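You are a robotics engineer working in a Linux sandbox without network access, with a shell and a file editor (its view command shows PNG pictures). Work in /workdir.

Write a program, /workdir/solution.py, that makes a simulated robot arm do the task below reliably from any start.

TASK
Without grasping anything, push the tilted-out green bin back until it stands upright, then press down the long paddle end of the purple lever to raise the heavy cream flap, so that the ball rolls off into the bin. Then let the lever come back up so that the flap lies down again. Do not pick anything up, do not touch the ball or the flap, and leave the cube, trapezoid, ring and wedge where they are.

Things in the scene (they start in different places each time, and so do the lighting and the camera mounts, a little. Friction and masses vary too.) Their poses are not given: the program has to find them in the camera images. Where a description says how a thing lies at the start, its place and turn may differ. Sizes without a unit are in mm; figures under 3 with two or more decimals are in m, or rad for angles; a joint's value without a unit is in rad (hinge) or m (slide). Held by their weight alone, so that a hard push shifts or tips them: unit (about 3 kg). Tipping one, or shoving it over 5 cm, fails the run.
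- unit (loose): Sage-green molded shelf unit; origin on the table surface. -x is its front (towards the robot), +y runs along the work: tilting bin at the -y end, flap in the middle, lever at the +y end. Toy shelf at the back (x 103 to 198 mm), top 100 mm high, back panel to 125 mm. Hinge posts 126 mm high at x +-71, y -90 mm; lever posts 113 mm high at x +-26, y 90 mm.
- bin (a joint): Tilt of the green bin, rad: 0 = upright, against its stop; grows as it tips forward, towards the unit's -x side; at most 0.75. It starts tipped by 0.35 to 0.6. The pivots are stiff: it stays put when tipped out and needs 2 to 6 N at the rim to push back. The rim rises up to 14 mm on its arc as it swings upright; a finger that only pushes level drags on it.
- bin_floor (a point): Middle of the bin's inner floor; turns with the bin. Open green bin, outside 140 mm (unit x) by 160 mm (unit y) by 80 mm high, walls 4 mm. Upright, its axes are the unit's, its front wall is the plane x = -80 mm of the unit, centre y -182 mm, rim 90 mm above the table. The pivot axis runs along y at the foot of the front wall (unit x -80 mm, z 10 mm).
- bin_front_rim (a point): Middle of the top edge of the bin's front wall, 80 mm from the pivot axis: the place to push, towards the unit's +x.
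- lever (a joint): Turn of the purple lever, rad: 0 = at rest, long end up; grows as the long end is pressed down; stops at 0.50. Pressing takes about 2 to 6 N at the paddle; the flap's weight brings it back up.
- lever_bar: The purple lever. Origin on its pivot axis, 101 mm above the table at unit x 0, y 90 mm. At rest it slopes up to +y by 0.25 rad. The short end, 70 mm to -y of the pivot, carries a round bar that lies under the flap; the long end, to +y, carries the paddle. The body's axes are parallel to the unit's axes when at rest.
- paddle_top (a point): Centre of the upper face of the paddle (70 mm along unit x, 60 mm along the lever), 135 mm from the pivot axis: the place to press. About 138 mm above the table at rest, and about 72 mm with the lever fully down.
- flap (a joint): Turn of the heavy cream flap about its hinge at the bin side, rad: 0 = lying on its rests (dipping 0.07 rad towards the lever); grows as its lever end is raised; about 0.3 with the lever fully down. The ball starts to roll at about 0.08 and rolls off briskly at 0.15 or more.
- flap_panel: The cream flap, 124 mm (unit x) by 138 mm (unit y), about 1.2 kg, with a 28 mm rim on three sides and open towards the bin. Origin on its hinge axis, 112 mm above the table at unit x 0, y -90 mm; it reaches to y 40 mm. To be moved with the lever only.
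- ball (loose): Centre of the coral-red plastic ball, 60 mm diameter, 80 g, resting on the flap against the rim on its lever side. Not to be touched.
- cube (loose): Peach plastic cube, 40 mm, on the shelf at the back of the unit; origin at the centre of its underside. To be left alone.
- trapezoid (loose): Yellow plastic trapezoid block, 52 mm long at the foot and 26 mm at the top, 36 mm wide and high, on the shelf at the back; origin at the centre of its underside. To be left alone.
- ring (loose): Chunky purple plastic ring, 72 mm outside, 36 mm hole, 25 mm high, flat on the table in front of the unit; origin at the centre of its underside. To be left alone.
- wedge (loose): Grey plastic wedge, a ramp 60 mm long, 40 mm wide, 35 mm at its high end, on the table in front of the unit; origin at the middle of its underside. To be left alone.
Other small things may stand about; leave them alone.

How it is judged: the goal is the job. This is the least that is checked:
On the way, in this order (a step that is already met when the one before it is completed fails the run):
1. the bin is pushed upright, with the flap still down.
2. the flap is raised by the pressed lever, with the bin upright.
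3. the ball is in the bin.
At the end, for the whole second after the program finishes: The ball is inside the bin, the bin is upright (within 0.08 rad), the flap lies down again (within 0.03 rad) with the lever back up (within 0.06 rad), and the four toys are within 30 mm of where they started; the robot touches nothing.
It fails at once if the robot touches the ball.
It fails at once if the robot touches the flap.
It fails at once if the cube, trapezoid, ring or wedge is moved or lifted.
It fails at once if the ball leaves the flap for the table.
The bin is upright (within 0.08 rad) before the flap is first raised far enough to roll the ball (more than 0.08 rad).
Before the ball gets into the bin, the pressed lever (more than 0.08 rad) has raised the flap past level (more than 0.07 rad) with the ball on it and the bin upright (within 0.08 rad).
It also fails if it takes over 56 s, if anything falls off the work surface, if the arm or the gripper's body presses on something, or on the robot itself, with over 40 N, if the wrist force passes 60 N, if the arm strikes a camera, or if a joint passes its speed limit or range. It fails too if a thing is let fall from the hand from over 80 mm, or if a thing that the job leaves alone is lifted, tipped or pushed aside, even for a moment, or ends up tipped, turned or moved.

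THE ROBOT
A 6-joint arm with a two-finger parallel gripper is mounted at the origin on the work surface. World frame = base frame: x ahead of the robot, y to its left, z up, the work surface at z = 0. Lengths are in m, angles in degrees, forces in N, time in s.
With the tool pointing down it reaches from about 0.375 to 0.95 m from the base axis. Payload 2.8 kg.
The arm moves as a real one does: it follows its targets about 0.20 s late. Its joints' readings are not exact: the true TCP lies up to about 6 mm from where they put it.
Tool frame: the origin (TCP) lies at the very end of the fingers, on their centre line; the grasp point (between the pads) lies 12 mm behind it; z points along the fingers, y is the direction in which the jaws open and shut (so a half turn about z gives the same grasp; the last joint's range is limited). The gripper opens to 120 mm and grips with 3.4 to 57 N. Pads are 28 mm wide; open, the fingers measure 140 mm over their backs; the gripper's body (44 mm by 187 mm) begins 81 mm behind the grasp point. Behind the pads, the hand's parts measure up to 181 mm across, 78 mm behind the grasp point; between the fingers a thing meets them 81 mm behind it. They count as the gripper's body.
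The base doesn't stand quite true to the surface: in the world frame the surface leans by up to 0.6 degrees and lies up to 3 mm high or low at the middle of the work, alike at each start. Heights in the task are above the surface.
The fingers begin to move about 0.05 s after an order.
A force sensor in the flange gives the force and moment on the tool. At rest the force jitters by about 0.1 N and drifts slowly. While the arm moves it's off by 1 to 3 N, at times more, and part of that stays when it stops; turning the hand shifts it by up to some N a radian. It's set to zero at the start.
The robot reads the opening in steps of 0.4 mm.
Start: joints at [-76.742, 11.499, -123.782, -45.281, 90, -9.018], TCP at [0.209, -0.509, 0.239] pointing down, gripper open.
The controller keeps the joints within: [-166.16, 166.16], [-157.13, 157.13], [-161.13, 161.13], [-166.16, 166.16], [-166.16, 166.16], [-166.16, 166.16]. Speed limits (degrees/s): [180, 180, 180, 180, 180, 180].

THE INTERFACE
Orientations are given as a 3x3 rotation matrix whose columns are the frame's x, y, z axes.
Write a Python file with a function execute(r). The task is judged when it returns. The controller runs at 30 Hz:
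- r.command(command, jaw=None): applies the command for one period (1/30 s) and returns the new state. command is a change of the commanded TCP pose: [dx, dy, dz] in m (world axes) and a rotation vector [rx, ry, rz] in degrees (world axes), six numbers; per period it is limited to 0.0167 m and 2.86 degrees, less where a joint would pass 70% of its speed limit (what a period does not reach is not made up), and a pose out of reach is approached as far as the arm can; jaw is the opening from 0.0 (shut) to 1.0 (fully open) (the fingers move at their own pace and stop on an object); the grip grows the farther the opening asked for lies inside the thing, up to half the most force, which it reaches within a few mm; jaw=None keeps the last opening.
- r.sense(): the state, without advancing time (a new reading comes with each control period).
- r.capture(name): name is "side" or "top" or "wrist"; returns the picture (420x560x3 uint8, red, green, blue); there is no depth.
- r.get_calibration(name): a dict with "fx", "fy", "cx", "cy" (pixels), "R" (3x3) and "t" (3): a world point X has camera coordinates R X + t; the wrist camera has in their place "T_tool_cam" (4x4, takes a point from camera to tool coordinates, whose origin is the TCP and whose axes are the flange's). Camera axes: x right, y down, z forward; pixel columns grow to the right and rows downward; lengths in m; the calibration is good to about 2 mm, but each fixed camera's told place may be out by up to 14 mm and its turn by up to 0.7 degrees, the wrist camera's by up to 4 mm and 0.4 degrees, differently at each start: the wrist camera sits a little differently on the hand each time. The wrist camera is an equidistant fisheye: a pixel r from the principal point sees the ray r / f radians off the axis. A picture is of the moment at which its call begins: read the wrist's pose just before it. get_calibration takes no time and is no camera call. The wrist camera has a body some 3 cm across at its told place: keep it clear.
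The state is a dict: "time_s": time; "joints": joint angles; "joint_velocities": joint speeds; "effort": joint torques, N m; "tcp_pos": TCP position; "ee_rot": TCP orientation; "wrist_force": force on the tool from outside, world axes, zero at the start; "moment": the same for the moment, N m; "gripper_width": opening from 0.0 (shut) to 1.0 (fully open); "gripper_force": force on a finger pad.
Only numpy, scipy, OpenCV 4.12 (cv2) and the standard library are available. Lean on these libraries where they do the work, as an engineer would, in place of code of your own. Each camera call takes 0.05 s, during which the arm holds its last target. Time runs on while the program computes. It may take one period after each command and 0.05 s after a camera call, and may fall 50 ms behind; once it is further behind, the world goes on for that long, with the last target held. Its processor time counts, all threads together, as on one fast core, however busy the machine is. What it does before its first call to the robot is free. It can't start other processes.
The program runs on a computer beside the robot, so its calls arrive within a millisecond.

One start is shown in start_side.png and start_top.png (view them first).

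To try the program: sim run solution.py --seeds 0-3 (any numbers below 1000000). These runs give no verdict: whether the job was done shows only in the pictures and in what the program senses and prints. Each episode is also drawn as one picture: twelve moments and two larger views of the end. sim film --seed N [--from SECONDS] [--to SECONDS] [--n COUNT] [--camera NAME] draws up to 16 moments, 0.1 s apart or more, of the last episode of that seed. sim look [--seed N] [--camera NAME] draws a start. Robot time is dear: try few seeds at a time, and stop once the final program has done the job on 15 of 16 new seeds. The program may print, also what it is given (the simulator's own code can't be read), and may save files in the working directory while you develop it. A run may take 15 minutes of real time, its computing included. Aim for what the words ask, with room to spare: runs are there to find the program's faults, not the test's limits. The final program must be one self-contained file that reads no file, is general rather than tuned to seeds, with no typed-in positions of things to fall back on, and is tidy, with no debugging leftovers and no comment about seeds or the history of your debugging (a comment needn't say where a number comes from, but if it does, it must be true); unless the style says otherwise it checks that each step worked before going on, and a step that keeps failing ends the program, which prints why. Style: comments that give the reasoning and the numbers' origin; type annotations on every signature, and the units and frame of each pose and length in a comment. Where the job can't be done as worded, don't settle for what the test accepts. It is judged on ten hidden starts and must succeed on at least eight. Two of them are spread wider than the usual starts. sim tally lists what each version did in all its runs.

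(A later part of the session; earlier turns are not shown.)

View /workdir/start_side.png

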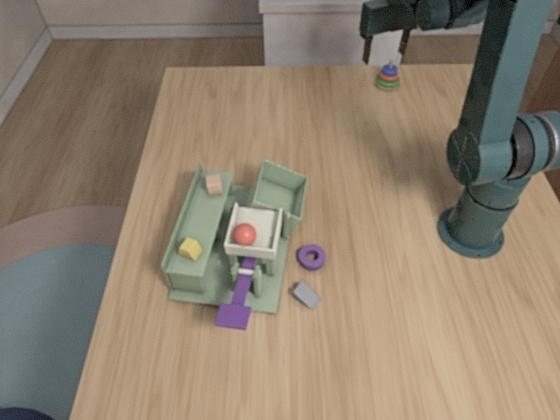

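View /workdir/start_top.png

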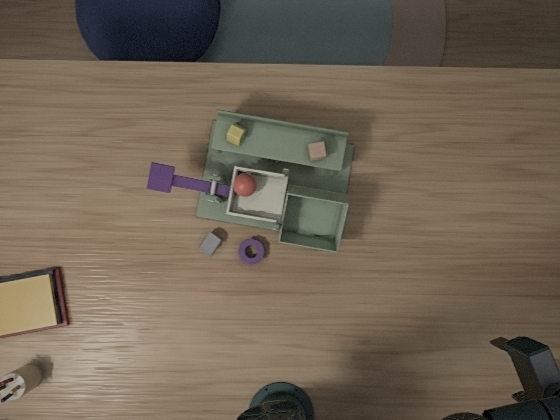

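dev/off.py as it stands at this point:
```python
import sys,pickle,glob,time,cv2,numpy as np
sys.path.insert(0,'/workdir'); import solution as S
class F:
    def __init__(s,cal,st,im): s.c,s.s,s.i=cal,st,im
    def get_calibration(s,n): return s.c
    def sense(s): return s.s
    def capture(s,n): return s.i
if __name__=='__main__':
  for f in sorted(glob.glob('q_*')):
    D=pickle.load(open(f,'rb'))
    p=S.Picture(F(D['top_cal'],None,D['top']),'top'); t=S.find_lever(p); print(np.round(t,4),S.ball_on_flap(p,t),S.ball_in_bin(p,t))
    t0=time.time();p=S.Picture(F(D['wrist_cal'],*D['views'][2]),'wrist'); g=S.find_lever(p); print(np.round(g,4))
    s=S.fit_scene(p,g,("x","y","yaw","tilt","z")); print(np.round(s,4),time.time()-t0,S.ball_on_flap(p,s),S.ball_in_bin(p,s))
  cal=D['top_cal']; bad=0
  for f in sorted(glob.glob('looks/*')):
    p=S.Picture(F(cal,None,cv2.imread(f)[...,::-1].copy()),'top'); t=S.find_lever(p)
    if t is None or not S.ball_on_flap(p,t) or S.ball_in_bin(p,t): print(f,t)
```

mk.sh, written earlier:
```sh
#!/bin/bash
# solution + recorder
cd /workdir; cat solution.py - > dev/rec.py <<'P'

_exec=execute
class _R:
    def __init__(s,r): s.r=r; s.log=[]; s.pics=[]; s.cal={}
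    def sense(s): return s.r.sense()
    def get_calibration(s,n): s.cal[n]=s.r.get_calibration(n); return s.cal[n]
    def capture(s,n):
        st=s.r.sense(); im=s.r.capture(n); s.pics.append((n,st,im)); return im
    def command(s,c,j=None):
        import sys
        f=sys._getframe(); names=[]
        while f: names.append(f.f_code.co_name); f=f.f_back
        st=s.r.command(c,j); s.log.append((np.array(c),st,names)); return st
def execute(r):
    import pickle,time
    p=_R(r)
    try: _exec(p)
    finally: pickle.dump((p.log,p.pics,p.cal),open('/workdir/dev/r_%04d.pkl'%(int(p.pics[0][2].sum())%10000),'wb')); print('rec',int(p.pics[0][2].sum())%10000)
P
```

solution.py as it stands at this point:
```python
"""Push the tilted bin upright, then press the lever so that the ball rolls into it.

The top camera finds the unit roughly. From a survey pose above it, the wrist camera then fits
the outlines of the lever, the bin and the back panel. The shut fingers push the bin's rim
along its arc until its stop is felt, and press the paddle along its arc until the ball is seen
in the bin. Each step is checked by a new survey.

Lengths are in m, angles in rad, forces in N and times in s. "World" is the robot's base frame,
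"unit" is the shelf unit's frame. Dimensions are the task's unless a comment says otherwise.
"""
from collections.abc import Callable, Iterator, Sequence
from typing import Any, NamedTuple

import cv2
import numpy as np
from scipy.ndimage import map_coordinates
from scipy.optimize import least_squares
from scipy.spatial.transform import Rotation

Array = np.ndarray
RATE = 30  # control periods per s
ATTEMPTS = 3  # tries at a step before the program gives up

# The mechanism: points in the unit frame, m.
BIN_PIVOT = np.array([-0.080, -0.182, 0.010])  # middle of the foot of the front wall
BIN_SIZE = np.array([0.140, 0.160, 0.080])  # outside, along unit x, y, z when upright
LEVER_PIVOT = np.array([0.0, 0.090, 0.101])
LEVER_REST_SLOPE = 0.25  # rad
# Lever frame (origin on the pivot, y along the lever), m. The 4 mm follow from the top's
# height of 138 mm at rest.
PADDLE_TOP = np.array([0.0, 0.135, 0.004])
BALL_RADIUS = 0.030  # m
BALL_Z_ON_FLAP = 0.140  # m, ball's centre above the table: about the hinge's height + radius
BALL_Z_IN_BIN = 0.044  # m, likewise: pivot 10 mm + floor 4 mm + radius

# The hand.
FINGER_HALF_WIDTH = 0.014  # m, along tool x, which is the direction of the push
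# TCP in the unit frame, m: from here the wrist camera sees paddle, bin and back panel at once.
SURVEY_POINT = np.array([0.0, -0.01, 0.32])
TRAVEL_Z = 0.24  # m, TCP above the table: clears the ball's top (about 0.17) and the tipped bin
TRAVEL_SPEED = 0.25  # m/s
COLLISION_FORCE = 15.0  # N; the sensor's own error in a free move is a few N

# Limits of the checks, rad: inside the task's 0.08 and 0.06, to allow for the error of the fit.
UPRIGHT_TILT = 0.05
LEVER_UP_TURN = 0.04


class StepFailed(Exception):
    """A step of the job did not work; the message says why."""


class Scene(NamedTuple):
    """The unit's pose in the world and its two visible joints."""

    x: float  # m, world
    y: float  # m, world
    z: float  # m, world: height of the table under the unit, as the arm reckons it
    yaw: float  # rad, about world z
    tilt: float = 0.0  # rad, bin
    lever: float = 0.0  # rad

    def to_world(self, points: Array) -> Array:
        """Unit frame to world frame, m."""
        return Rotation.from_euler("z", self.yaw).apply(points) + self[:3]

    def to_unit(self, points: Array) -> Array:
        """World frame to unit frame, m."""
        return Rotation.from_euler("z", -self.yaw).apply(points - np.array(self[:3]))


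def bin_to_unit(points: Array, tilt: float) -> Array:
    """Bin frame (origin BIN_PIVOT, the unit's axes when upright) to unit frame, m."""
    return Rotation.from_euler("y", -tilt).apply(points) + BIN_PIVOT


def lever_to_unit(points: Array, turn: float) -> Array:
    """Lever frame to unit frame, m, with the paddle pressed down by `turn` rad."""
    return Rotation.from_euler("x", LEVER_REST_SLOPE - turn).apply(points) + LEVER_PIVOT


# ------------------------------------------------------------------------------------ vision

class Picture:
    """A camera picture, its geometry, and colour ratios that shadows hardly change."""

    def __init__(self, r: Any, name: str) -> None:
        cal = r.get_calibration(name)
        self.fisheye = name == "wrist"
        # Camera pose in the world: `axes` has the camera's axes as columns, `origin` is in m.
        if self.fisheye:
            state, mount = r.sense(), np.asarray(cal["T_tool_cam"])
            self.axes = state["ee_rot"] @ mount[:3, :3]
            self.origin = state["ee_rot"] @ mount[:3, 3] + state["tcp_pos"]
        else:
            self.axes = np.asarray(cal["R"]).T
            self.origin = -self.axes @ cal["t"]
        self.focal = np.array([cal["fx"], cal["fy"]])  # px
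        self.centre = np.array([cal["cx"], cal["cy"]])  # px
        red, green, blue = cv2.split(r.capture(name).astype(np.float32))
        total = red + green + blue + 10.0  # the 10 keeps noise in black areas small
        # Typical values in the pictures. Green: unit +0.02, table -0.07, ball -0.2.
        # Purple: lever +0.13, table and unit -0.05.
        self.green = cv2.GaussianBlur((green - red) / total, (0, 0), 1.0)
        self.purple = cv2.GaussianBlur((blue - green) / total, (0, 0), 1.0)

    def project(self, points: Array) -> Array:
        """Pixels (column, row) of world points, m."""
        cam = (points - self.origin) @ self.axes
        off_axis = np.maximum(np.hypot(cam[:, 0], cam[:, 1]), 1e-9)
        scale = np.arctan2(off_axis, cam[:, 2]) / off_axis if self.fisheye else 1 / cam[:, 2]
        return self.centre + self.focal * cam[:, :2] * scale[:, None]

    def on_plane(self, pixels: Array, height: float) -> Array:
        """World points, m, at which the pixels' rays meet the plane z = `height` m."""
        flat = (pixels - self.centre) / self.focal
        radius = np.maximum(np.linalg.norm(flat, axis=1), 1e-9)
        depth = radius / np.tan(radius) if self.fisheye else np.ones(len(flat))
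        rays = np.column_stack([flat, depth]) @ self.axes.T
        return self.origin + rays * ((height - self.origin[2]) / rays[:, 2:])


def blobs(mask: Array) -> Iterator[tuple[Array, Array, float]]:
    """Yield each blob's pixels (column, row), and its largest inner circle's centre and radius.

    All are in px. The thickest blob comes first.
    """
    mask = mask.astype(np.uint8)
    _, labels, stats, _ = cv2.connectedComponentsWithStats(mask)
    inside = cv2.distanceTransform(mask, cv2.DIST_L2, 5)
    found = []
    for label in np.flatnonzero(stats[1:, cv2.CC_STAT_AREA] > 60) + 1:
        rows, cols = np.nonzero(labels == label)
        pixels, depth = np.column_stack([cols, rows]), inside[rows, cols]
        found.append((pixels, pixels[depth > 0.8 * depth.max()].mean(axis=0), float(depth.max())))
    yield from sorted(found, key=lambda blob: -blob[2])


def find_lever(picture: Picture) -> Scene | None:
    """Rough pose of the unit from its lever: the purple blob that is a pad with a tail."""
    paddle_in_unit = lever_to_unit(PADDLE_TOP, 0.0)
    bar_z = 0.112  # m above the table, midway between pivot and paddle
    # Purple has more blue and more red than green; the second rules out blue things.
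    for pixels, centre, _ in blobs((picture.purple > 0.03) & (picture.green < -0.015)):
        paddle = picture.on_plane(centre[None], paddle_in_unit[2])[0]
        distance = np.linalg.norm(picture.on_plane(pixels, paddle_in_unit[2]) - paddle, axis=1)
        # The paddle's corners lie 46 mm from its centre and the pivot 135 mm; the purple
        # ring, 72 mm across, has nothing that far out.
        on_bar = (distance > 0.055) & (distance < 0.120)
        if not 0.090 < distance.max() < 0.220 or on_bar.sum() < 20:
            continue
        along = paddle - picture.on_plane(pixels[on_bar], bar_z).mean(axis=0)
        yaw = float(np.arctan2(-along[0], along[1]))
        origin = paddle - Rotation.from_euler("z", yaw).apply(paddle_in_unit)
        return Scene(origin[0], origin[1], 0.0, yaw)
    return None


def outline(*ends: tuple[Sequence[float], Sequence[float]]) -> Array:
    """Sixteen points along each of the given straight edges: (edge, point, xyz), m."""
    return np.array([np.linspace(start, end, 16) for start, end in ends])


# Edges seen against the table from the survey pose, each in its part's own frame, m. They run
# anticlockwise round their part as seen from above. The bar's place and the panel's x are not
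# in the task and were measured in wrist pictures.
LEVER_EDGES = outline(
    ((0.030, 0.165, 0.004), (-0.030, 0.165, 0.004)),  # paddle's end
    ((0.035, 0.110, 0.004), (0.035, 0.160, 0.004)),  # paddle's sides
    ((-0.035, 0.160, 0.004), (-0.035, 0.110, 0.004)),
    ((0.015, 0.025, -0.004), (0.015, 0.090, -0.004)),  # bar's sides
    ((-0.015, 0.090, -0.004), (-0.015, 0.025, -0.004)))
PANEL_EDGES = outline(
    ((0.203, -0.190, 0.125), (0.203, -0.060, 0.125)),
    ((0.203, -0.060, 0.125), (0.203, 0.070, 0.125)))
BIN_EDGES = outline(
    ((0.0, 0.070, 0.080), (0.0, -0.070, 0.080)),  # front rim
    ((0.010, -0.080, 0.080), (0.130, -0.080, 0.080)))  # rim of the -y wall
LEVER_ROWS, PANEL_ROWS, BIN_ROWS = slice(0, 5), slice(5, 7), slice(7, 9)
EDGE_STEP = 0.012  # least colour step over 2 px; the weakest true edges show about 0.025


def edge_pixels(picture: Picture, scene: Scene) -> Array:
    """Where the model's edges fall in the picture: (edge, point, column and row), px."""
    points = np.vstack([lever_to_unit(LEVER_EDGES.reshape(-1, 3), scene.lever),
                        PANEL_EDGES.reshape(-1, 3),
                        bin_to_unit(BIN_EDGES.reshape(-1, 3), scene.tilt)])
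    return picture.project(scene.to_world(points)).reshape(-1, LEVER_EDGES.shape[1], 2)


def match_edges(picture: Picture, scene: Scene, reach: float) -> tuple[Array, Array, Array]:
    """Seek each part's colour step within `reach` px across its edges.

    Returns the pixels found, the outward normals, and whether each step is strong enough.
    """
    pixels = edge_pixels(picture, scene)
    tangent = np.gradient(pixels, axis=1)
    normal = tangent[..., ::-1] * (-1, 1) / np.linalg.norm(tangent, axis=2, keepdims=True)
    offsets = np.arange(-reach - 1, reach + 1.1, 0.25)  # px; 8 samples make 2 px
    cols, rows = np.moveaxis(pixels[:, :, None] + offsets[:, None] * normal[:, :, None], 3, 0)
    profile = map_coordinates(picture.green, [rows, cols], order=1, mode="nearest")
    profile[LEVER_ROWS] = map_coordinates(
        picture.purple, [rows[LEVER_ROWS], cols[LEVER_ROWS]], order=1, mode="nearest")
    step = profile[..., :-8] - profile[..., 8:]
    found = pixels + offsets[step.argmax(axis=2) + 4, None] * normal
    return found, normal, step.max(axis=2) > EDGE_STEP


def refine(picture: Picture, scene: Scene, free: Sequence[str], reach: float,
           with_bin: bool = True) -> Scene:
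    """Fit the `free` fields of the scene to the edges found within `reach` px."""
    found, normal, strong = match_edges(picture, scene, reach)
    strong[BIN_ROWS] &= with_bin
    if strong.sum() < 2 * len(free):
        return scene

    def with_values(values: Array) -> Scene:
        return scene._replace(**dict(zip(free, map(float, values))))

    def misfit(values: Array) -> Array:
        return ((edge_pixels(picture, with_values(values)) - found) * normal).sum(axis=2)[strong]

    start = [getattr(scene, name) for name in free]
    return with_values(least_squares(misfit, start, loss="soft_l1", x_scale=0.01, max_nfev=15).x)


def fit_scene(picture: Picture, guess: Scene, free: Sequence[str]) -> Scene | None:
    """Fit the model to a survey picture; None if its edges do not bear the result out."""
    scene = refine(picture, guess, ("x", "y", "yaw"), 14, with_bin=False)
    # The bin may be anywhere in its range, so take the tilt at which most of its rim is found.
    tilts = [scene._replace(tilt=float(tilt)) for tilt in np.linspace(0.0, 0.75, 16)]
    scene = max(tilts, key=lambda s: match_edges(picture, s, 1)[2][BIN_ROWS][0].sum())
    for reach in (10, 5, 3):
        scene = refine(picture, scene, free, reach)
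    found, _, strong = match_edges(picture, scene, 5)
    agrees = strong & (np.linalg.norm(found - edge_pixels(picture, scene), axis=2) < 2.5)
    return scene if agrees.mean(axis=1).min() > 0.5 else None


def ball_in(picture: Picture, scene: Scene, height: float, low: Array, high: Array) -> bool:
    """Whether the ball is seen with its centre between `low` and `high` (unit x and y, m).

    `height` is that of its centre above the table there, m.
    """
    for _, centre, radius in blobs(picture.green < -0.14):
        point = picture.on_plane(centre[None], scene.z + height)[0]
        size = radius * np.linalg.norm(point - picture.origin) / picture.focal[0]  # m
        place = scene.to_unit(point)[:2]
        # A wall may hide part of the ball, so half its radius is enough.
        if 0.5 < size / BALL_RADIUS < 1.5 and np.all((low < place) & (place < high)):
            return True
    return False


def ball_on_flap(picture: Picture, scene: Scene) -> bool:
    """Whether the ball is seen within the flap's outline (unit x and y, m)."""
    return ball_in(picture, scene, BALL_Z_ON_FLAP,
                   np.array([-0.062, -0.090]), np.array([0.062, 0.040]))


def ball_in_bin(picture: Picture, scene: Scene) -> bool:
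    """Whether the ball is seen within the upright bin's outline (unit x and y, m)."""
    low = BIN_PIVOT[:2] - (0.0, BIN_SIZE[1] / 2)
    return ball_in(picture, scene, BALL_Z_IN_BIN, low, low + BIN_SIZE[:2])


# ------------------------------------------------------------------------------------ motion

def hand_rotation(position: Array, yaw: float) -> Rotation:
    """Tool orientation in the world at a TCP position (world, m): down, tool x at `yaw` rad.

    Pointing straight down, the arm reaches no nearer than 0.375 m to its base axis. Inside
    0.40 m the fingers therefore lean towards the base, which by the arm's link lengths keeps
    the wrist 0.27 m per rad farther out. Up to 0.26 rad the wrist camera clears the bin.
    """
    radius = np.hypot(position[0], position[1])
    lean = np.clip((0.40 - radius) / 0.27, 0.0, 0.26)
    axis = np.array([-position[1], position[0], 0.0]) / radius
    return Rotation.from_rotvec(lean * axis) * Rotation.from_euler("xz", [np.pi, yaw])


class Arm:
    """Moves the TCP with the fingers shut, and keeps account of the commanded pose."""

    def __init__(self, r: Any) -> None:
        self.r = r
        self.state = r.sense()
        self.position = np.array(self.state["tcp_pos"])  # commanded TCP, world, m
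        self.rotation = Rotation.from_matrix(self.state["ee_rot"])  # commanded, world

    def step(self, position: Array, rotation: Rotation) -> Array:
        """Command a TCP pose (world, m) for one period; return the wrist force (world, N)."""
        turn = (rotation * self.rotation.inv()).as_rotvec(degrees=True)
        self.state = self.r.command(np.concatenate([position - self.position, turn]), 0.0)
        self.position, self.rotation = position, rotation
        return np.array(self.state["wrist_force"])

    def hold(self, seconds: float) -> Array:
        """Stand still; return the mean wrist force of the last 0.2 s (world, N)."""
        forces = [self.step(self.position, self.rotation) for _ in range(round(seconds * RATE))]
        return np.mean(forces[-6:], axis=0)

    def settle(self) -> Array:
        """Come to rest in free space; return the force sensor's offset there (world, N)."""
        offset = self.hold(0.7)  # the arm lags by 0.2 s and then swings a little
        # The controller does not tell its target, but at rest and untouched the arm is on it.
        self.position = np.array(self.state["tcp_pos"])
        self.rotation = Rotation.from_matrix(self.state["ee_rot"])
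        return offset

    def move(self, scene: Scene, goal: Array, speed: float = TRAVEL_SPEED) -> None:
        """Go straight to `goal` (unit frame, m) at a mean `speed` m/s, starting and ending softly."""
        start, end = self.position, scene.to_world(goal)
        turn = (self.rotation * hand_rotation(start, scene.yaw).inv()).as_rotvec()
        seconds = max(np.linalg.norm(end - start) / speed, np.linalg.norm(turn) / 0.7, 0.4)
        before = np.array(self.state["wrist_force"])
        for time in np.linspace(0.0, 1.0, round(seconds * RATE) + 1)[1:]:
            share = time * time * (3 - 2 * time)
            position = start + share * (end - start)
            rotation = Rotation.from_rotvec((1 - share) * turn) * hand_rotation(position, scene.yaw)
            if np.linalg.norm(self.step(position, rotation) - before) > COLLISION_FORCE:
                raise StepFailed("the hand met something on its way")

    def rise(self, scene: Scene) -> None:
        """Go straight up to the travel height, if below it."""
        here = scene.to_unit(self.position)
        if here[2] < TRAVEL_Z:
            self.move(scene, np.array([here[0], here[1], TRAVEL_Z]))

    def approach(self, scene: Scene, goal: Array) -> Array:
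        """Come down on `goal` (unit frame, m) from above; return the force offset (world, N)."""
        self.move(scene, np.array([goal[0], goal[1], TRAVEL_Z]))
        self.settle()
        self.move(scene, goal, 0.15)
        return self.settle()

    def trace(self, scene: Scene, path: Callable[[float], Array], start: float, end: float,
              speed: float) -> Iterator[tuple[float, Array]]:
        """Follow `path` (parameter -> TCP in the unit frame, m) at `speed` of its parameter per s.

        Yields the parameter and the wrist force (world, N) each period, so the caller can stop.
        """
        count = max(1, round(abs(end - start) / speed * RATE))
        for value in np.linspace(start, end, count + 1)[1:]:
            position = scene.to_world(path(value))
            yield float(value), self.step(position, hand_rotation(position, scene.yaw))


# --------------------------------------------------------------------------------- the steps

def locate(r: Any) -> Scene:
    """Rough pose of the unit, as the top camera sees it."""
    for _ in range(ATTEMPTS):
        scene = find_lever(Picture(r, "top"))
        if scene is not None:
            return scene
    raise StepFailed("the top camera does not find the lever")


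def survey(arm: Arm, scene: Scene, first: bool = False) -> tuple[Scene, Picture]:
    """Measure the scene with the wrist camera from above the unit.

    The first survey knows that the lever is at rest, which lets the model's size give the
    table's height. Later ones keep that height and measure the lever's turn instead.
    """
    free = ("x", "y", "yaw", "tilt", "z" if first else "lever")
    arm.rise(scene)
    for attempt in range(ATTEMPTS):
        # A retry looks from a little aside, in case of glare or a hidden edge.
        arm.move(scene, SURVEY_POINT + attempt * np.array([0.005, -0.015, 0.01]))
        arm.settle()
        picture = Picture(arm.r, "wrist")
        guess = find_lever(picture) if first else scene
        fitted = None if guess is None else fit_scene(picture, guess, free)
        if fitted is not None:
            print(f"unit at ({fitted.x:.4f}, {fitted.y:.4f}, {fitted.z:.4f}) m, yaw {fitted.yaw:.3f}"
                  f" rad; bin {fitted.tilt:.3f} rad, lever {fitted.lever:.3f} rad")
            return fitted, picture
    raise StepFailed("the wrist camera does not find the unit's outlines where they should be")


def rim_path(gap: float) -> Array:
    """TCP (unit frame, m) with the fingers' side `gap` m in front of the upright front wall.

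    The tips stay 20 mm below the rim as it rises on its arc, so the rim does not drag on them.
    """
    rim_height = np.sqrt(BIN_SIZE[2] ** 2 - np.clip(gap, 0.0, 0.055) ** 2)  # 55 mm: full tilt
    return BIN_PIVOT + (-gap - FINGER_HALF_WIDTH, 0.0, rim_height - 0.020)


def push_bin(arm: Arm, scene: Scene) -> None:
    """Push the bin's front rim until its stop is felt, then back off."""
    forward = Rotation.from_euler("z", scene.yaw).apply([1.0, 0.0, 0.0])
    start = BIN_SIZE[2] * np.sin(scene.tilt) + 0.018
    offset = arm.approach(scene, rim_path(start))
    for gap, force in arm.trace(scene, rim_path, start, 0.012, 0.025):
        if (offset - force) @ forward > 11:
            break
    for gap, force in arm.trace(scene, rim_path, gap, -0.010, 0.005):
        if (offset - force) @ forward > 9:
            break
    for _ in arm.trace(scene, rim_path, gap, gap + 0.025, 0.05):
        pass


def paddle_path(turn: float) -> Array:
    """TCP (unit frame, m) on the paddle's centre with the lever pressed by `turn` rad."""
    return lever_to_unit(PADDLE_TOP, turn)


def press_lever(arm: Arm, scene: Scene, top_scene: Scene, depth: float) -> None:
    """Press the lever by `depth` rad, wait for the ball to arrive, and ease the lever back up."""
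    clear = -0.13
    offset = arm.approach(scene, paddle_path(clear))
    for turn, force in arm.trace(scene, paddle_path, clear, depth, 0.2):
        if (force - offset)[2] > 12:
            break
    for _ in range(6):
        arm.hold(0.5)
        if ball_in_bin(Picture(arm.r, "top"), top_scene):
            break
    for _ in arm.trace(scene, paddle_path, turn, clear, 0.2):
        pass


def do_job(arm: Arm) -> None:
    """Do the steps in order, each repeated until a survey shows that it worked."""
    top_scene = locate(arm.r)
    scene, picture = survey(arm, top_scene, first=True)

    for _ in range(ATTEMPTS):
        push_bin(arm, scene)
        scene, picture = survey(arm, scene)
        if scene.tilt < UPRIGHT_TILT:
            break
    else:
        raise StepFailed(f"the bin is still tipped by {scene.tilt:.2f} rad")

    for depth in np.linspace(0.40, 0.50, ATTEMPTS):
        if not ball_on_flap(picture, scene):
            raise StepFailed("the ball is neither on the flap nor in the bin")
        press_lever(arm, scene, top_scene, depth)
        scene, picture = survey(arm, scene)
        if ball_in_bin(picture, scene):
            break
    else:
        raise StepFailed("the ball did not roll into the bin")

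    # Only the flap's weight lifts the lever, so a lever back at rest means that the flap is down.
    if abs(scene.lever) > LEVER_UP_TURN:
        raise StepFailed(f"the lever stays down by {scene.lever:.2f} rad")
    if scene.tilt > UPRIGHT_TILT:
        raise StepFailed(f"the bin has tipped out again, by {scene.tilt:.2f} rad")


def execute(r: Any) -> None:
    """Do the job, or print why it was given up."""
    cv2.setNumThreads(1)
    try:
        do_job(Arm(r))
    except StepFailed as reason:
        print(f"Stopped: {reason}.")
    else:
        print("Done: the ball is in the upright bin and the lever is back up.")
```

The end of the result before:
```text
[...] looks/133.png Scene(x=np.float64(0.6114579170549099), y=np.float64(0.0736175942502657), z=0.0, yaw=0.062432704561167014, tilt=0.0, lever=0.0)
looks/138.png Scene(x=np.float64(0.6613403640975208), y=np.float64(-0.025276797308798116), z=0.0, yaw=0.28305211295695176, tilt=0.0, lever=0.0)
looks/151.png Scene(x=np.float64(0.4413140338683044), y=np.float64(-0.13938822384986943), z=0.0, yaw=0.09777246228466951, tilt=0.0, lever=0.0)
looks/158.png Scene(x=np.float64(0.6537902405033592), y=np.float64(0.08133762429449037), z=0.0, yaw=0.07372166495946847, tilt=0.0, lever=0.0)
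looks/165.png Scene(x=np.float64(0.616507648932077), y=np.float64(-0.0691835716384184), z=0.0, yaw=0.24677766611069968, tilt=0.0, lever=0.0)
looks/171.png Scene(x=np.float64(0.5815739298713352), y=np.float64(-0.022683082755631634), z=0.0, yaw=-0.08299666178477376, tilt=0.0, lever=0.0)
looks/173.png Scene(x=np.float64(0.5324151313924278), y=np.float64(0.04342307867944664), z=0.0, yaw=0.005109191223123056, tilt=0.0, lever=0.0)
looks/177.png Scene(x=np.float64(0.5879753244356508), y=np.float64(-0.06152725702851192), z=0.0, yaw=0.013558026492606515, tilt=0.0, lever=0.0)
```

```bash
cd /workdir/dev; cat > st.py <<'E'
from off import *
cal=pickle.load(open('q_131.pkl','rb'))['top_cal']; o=[]
for f in sorted(glob.glob('looks/*')):
    p=S.Picture(F(cal,None,cv2.imread(f)[...,::-1].copy()),'top'); t=S.find_lever(p)
    at=lambda ch,P:[ch[int(round(v)),int(round(u))] for u,v in p.project(t.to_world(np.array(P)))]
    b=np.sort(at(p.green,[(x,y,.14) for x in np.arange(-.04,.04,.004) for y in np.arange(-.03,.03,.004)]))
    tab=p.green[120:330,20:540]
    o.append([int(f[6:9]),b[20],b[100],np.median(tab),np.percentile(tab,3),*at(p.green,[(0,.22,.138),(0,-.07,.11),(.15,-.06,.1)]),*at(p.purple,[(0,.22,.138),(0,.15,.115)]),np.median(p.purple[120:330])])
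o=np.array(o);np.set_printoptions(suppress=True,precision=3,linewidth=150)
print('id ball ball table table3% paddle flap shelf | paddle bar table');print(np.percentile(o,[0,10,50,90,100],axis=0)); print(o[np.argsort(-o[:,2])[:8]])
E
python3 st.py
```

```text
id ball ball table table3% paddle flap shelf | paddle bar table
[[100.     -0.201  -0.163  -0.068  -0.086  -0.088  -0.007   0.018   0.08    0.086  -0.064]
 [107.9    -0.193  -0.156  -0.059  -0.075  -0.083  -0.005   0.02    0.103   0.106  -0.06 ]
 [139.5    -0.184  -0.143  -0.052  -0.069  -0.078  -0.003   0.024   0.133   0.131  -0.055]
 [171.1    -0.163  -0.124  -0.045  -0.063  -0.071  -0.      0.027   0.143   0.14   -0.051]
 [179.     -0.154  -0.101  -0.039  -0.057  -0.059   0.002   0.029   0.148   0.145  -0.048]]
[[106.     -0.178  -0.101  -0.057  -0.072  -0.071   0.002   0.028   0.136   0.137  -0.055]
 [159.     -0.191  -0.109  -0.05   -0.067  -0.081  -0.004   0.023   0.135   0.129  -0.056]
 [151.     -0.166  -0.109  -0.055  -0.07   -0.059  -0.      0.024   0.082   0.086  -0.058]
 [133.     -0.161  -0.113  -0.05   -0.065  -0.072  -0.003   0.021   0.102   0.105  -0.056]
 [113.     -0.171  -0.12   -0.041  -0.057  -0.073   0.001   0.027   0.12    0.119  -0.054]
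 [173.     -0.159  -0.12   -0.042  -0.069  -0.076  -0.004   0.019   0.109   0.111  -0.059]
 [100.     -0.159  -0.121  -0.05   -0.064  -0.07   -0.003   0.021   0.099   0.096  -0.059]
 [138.     -0.161  -0.123  -0.051  -0.064  -0.07   -0.005   0.019   0.094   0.094  -0.059]]
```

```bash
cd /workdir; sed -i 's/blobs(picture.green < -0.14)/blobs((picture.green < -0.09) \& (picture.purple < 0.03))/; s/table -0.07, ball -0.2\./table -0.05, ball -0.16./' solution.py; dev/mk.sh; cd dev; python3 off.py | tail -3; cd ..; sim run dev/rec.py --seeds 0-1
cat > dev/plot.py <<'E'
import sys,pickle,numpy as np,cv2
from off import *
def plot(series,W=900,H=380,title=''):
    im=np.full((H,W,3),255,np.uint8)
    (t0,t1),(y0,y1)=series[0]
    X=lambda t:(t-t0)/(t1-t0)*W; Y=lambda y:H-(y-y0)/(y1-y0)*H
    for y in range(y0,y1,2): cv2.line(im,(0,int(Y(y))),(W,int(Y(y))),(220,)*3); cv2.putText(im,str(y),(0,int(Y(y))),0,.4,(0,0,0))
    for t in range(int(t0)+1,int(t1)+1): cv2.line(im,(int(X(t)),0),(int(X(t)),H),(220,)*3); cv2.putText(im,str(t),(int(X(t)),H-3),0,.4,(0,0,0))
    for t,y,c in series[1:]: cv2.polylines(im,[np.c_[X(t),Y(y)].astype(np.int32)],False,c,1,cv2.LINE_AA)
    cv2.putText(im,title,(40,15),0,.5,(0,0,0)); return im
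rows=[]
for k in sys.argv[1:]:
    log,pics,cal=pickle.load(open(f'r_{int(k):04d}.pkl','rb'))
    n,st,im=[p for p in pics if p[0]=='wrist'][0]; p=S.Picture(F(cal[n],st,im),n); sc=S.fit_scene(p,S.find_lever(p),("x","y","yaw","tilt","z"))
    row=[]
    for ph in ('push_bin','press_lever'):
        idx=[i for i,l in enumerate(log) if ph in l[2] and 'approach' not in l[2]]
        if not idx: row.append(np.zeros((380,900,3),np.uint8)); continue
        L=log[idx[0]-12:idx[-1]+15]; t=np.array([l[1]['time_s'] for l in L]); f=np.array([l[1]['wrist_force'] for l in L]); f-=f[6:12].mean(0)
        f=S.Rotation.from_euler('z',-sc.yaw).apply(f); P=sc.to_unit(np.array([l[1]['tcp_pos'] for l in L]))
        pos=(-P[:,0]-.094)*200 if ph=='push_bin' else (P[:,2]-.072)*100
        row.append(plot([((t[0],t[-1]),(-4,16)),(t,-f[:,0],(0,0,255)),(t,f[:,1],(0,160,0)),(t,f[:,2],(255,0,0)),(t,pos,(0,0,0))],title=f'{k} {ph} gap0={80*np.sin(sc.tilt):.1f} red -Fx, blue Fz, black gap/5mm or (z-72)/10mm'))
    rows.append(np.hstack(row))
cv2.imwrite('m.png',np.vstack(rows))
E
```

```text
[ 0.6221 -0.1092  0.     -0.0575  0.      0.    ] True False
[ 0.618  -0.1144  0.     -0.0812  0.      0.    ]
[ 0.618  -0.1084 -0.0054 -0.0739  0.5499  0.    ] 0.029549598693847656 True False
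seed 0: ran (28.48 s)
  peaks (forces smoothed over 0.04 s; joint_speed as a share of its limit): {'wrist_N': 12.07, 'joint_speed': 0.43}
  printed:
    unit at (0.5809, -0.0555, -0.0077) m, yaw -0.271 rad; bin 0.517 rad, lever 0.000 rad
    unit at (0.5808, -0.0562, -0.0077) m, yaw -0.270 rad; bin 0.010 rad, lever -0.010 rad
    unit at (0.5808, -0.0564, -0.0077) m, yaw -0.271 rad; bin 0.011 rad, lever -0.010 rad
    Done: the ball is in the upright bin and the lever is back up.
    rec 783
seed 1: ran (30.25 s)
  peaks (forces smoothed over 0.04 s; joint_speed as a share of its limit): {'wrist_N': 8.37, 'joint_speed': 0.42}
  printed:
    unit at (0.4730, -0.0269, -0.0086) m, yaw 0.249 rad; bin 0.596 rad, lever 0.000 rad
    unit at (0.4751, -0.0282, -0.0086) m, yaw 0.258 rad; bin 0.015 rad, lever -0.012 rad
    unit at (0.4753, -0.0288, -0.0086) m, yaw 0.257 rad; bin 0.017 rad, lever -0.019 rad
    Done: the ball is in the upright bin and the lever is back up.
    rec 7760
seed 0 drawn, picture: /workdir/pics/film_6_0.png
seed 1 drawn, picture: /workdir/pics/film_6_1.png
2 run
```

```bash
cd /workdir/dev; python3 plot.py 783 7760
```

View /workdir/dev/m.png

View /workdir/pics/film_6_0.png

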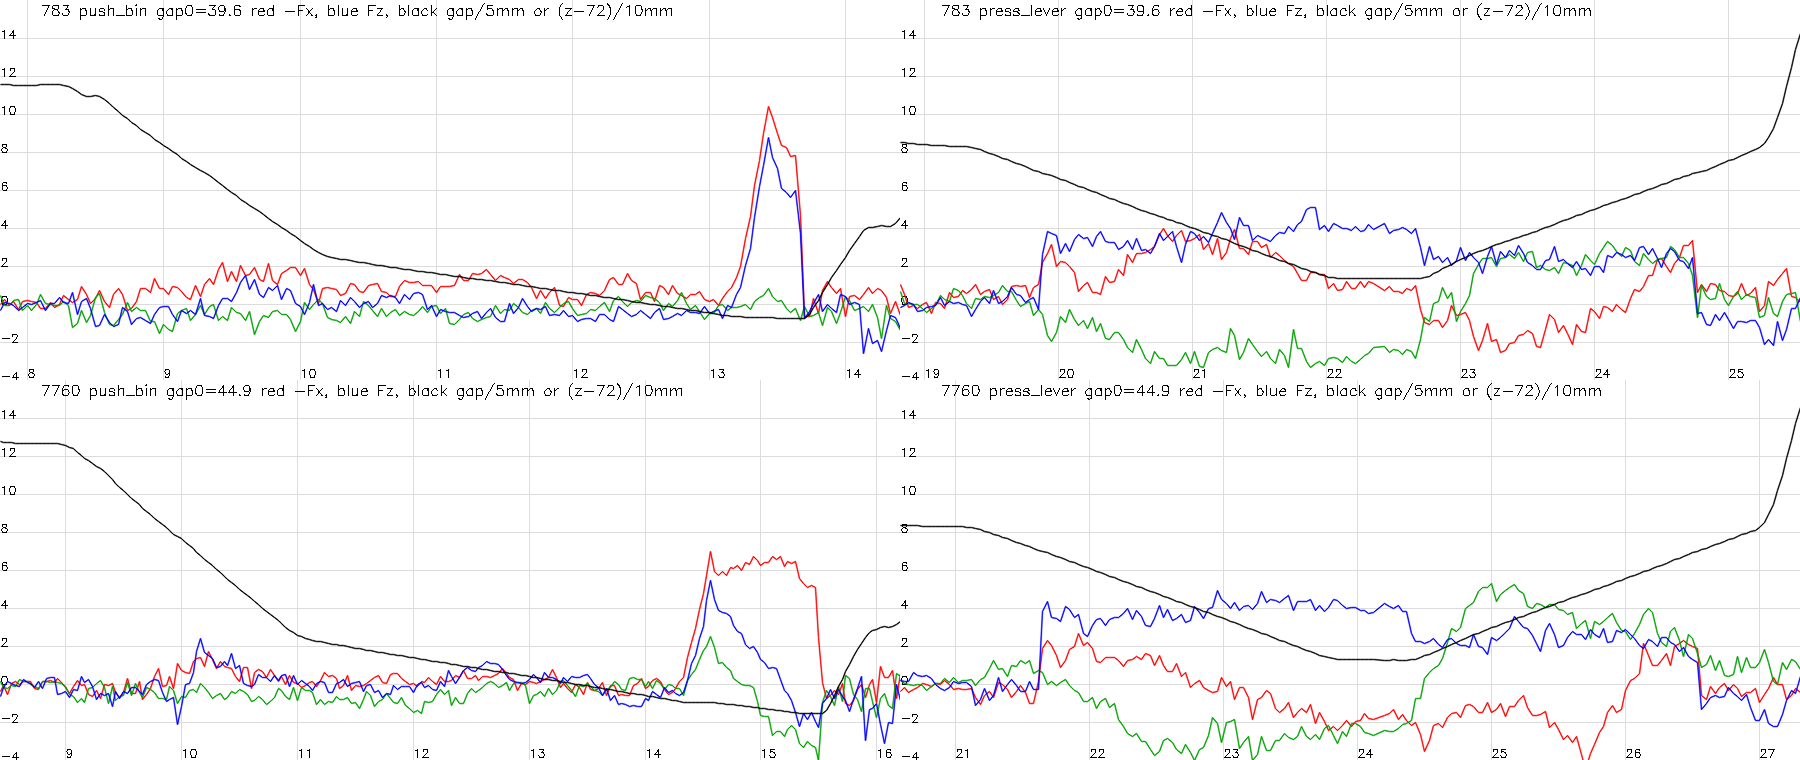

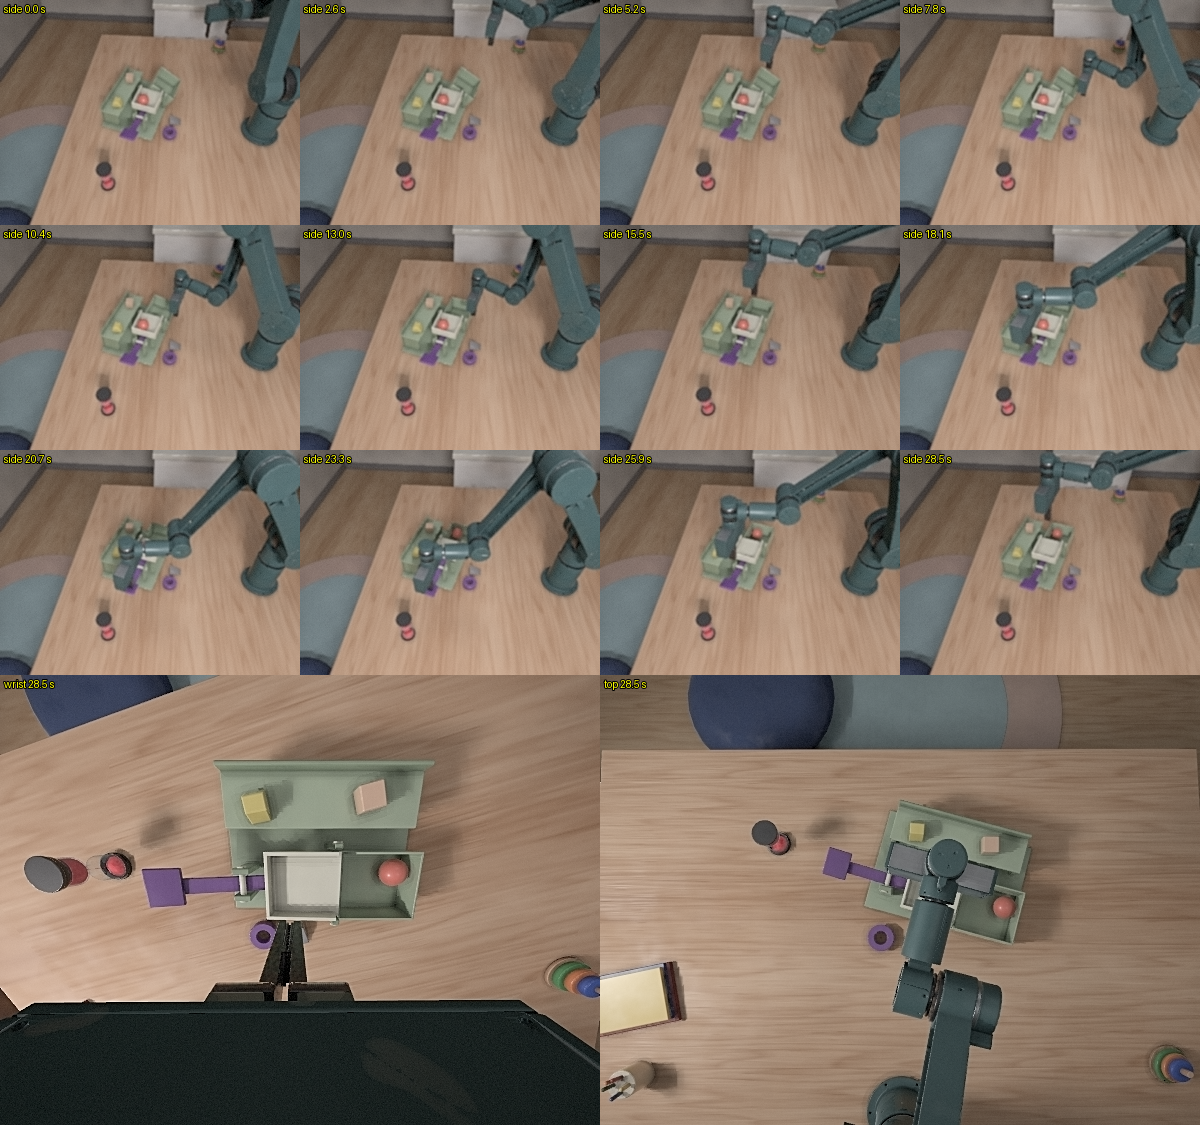

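```bash
cd /workdir; python3 - <<'E'
s=open('solution.py').read()
a=s.index('def push_bin'); b=s.index('def paddle_path')
s=s[:a]+'''def push_bin(arm: Arm, scene: Scene, stop_rise: float) -> None:
    """Push the bin's front rim until the force rises by `stop_rise` N at its stop; back off.

    The whole unit was measured to slide at about 6 N here, and the force at the stop grows by
    about 6 N per mm. So the last stretch is a creep, in which the arm's lag adds only 0.5 mm,
    and the stop is told by a rise over the recent force, which also cancels the sensor's drift.
    """
    forward = Rotation.from_euler("z", scene.yaw).apply([1.0, 0.0, 0.0])
    start = BIN_SIZE[2] * np.sin(scene.tilt) + 0.018  # m; clear of the rim despite pose errors
    offset = arm.approach(scene, rim_path(start))
    pushes = []  # N, one per period
    for gap, force in arm.trace(scene, rim_path, start, CREEP_GAP, 0.025):
        pushes.append((offset - force) @ forward)
        if pushes[-1] > PUSH_LIMIT:
            break
    else:
        for gap, force in arm.trace(scene, rim_path, CREEP_GAP, -0.012, 0.0025):
            recent = np.median(pushes[-RATE:])
            pushes.append((offset - force) @ forward)
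            if pushes[-1] > min(recent + stop_rise, PUSH_LIMIT):
                break
    # A quick first 4 mm takes the load off before the lagging arm can press any further.
    for _ in arm.trace(scene, rim_path, gap, gap + 0.004, 0.12):
        pass
    arm.move(scene, rim_path(gap + 0.020))


'''+s[b:]
s=s.replace('''    """Press the lever by `depth` rad, wait for the ball to arrive, and ease the lever back up."""
    clear = -0.13
''','''    """Press the lever by `depth` rad, wait for the ball to arrive, and ease the lever back up.

    The top camera watches for the ball. It is given `top_scene`, the unit's pose as that camera
    saw it, so that the error of its mount cancels.
    """
    clear = -0.13  # rad; on the paddle's arc, 17 mm above it
    speed = 0.2  # rad/s, 27 mm/s: the ball is not thrown and the flap does not drop
''').replace("clear, depth, 0.2)","clear, depth, speed)").replace("turn, clear, 0.2)","turn, clear, speed)")
s=s.replace("[2] > 12:","[2] > PRESS_LIMIT:").replace("    for _ in range(6):\n","    for _ in range(6):  # the ball needs about a second; allow three\n")
s=s.replace('''
# Limits of the checks''','''PUSH_LIMIT = 9.0  # N on the bin: the task's 6 N at most, plus the sensor's 3 N
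PRESS_LIMIT = 11.0  # N on the paddle: likewise, plus 2 N for the jolt of meeting it
CREEP_GAP = 0.005  # m short of the upright wall; the stop was felt 2 to 5 mm beyond it

# Limits of the checks''')
s=s.replace('''    for _ in range(ATTEMPTS):
        push_bin(arm, scene)
''','''    # The moving sensor wavers by about 1 N. A retry pushes harder, in case the pivots caught.
    for stop_rise in np.linspace(2.0, 6.0, ATTEMPTS):
        push_bin(arm, scene, stop_rise)
''').replace('''    for depth in np.linspace(0.40''','''    # 0.40 rad raises the flap by about 0.24 rad, well past the 0.15 that the ball needs, and
    # stays 13 mm off the lever's stop. A retry presses deeper.
    for depth in np.linspace(0.40''')
open('solution.py','w').write(s)
E
dev/mk.sh; cd dev; cat > hg.py <<'E'
from off import *
# triangulate the hourglass lid from the two fixed cameras of seed 0 and 1, and its distance from the paddle in all looks
for f in sorted(glob.glob('q_*')):
    D=pickle.load(open(f,'rb')); ps=[S.Picture(F(D[n+'_cal'],None,D[n]),n) for n in('top','side')]; c=[]
    for n,roi in(('top',(120,185,120,175)),('side',(290,380,160,260))):
        g=cv2.GaussianBlur(D[n].astype(np.float32),(0,0),1); m=np.zeros(g.shape[:2],bool); m[roi[0]:roi[1],roi[2]:roi[3]]=1
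        c.append(next(S.blobs(m&(g[...,0]-g[...,2]<12)&(g.mean(2)<110)))[1])
    hs=np.arange(0,.3,.002); d=[np.linalg.norm(ps[0].on_plane(c[0][None],h)-ps[1].on_plane(c[1][None],h)) for h in hs]; h=hs[np.argmin(d)]
    print(f,c,h,min(d),ps[0].on_plane(c[0][None],h))
cal=pickle.load(open('q_131.pkl','rb'))['top_cal']; o=[]
for f in sorted(glob.glob('looks/*')):
    im=cv2.imread(f)[...,::-1].copy(); p=S.Picture(F(cal,None,im),'top'); t=S.find_lever(p)
    m=np.zeros((420,560),bool); m[100:300,100:330]=1
    m&=(p.green>-.022)&(p.purple>-.03)&(p.purple<.03)
    best=9
    for px,c,r in S.blobs(m):
        P=t.to_unit(p.on_plane(px,.12))
        if r>3 and P[:,1].mean()>.17 and np.hypot(*(P.mean(0)[:2]-[0,.22]))>.05: best=min(best,np.hypot(np.maximum(abs(P[:,0])-.022,0),np.maximum(abs(P[:,1]-.22)-.094,0)).min())
    o.append((round(best,3),f))
print(sorted(o)[:8])
E
python3 hg.py; cd ..; sim run dev/rec.py --seeds 1,112,130
```

```text
q_131.pkl [array([147.2 , 152.52]), array([191.675, 320.025])] 0.132 0.019361330669307727 [[0.73866009 0.34307293 0.132     ]]
q_3329.pkl [array([152.05, 157.9 ]), array([197.31578947, 316.73684211])] 0.164 0.00642260427788609 [[0.70812586 0.3488775  0.164     ]]
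q_3416.pkl [array([149.64705882, 155.        ]), array([185.59090909, 328.72727273])] 0.13 0.010229287557348653 [[0.72049288 0.33948461 0.13      ]]
[(np.float64(0.027), 'looks/157.png'), (np.float64(0.035), 'looks/100.png'), (np.float64(0.044), 'looks/119.png'), (np.float64(0.058), 'looks/145.png'), (np.float64(0.061), 'looks/161.png'), (np.float64(0.062), 'looks/118.png'), (np.float64(0.062), 'looks/156.png'), (np.float64(0.064), 'looks/139.png')]
seed 1: ran (30.22 s)
  peaks (forces smoothed over 0.04 s; joint_speed as a share of its limit): {'wrist_N': 6.7, 'joint_speed': 0.42}
  printed:
    unit at (0.4730, -0.0269, -0.0086) m, yaw 0.249 rad; bin 0.596 rad, lever 0.000 rad
    unit at (0.4736, -0.0281, -0.0086) m, yaw 0.249 rad; bin 0.015 rad, lever -0.012 rad
    unit at (0.4737, -0.0287, -0.0086) m, yaw 0.249 rad; bin 0.015 rad, lever -0.017 rad
    Done: the ball is in the upright bin and the lever is back up.
    rec 7760
seed 112: ran (26.58 s)
  peaks (forces smoothed over 0.04 s; joint_speed as a share of its limit): {'wrist_N': 4.72, 'joint_speed': 0.58}
  printed:
    unit at (0.5002, 0.0295, -0.0087) m, yaw -0.270 rad; bin 0.414 rad, lever 0.000 rad
    unit at (0.5001, 0.0294, -0.0087) m, yaw -0.269 rad; bin 0.016 rad, lever -0.004 rad
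    unit at (0.5001, 0.0295, -0.0087) m, yaw -0.270 rad; bin 0.017 rad, lever -0.002 rad
    Done: the ball is in the upright bin and the lever is back up.
    rec 6952
seed 130: ran (28.75 s)
  peaks (forces smoothed over 0.04 s; joint_speed as a share of its limit): {'wrist_N': 5.04, 'joint_speed': 0.52}
  printed:
    unit at (0.4637, -0.0665, -0.0096) m, yaw -0.052 rad; bin 0.456 rad, lever 0.000 rad
    unit at (0.4636, -0.0664, -0.0096) m, yaw -0.052 rad; bin 0.006 rad, lever -0.004 rad
    unit at (0.4637, -0.0664, -0.0096) m, yaw -0.052 rad; bin 0.010 rad, lever -0.002 rad
    Done: the ball is in the upright bin and the lever is back up.
    rec 5327
seed 1 drawn, picture: /workdir/pics/film_9_1.png
seed 112 drawn, picture: /workdir/pics/film_9_112.png
seed 130 drawn, picture: /workdir/pics/film_9_130.png
3 run
```

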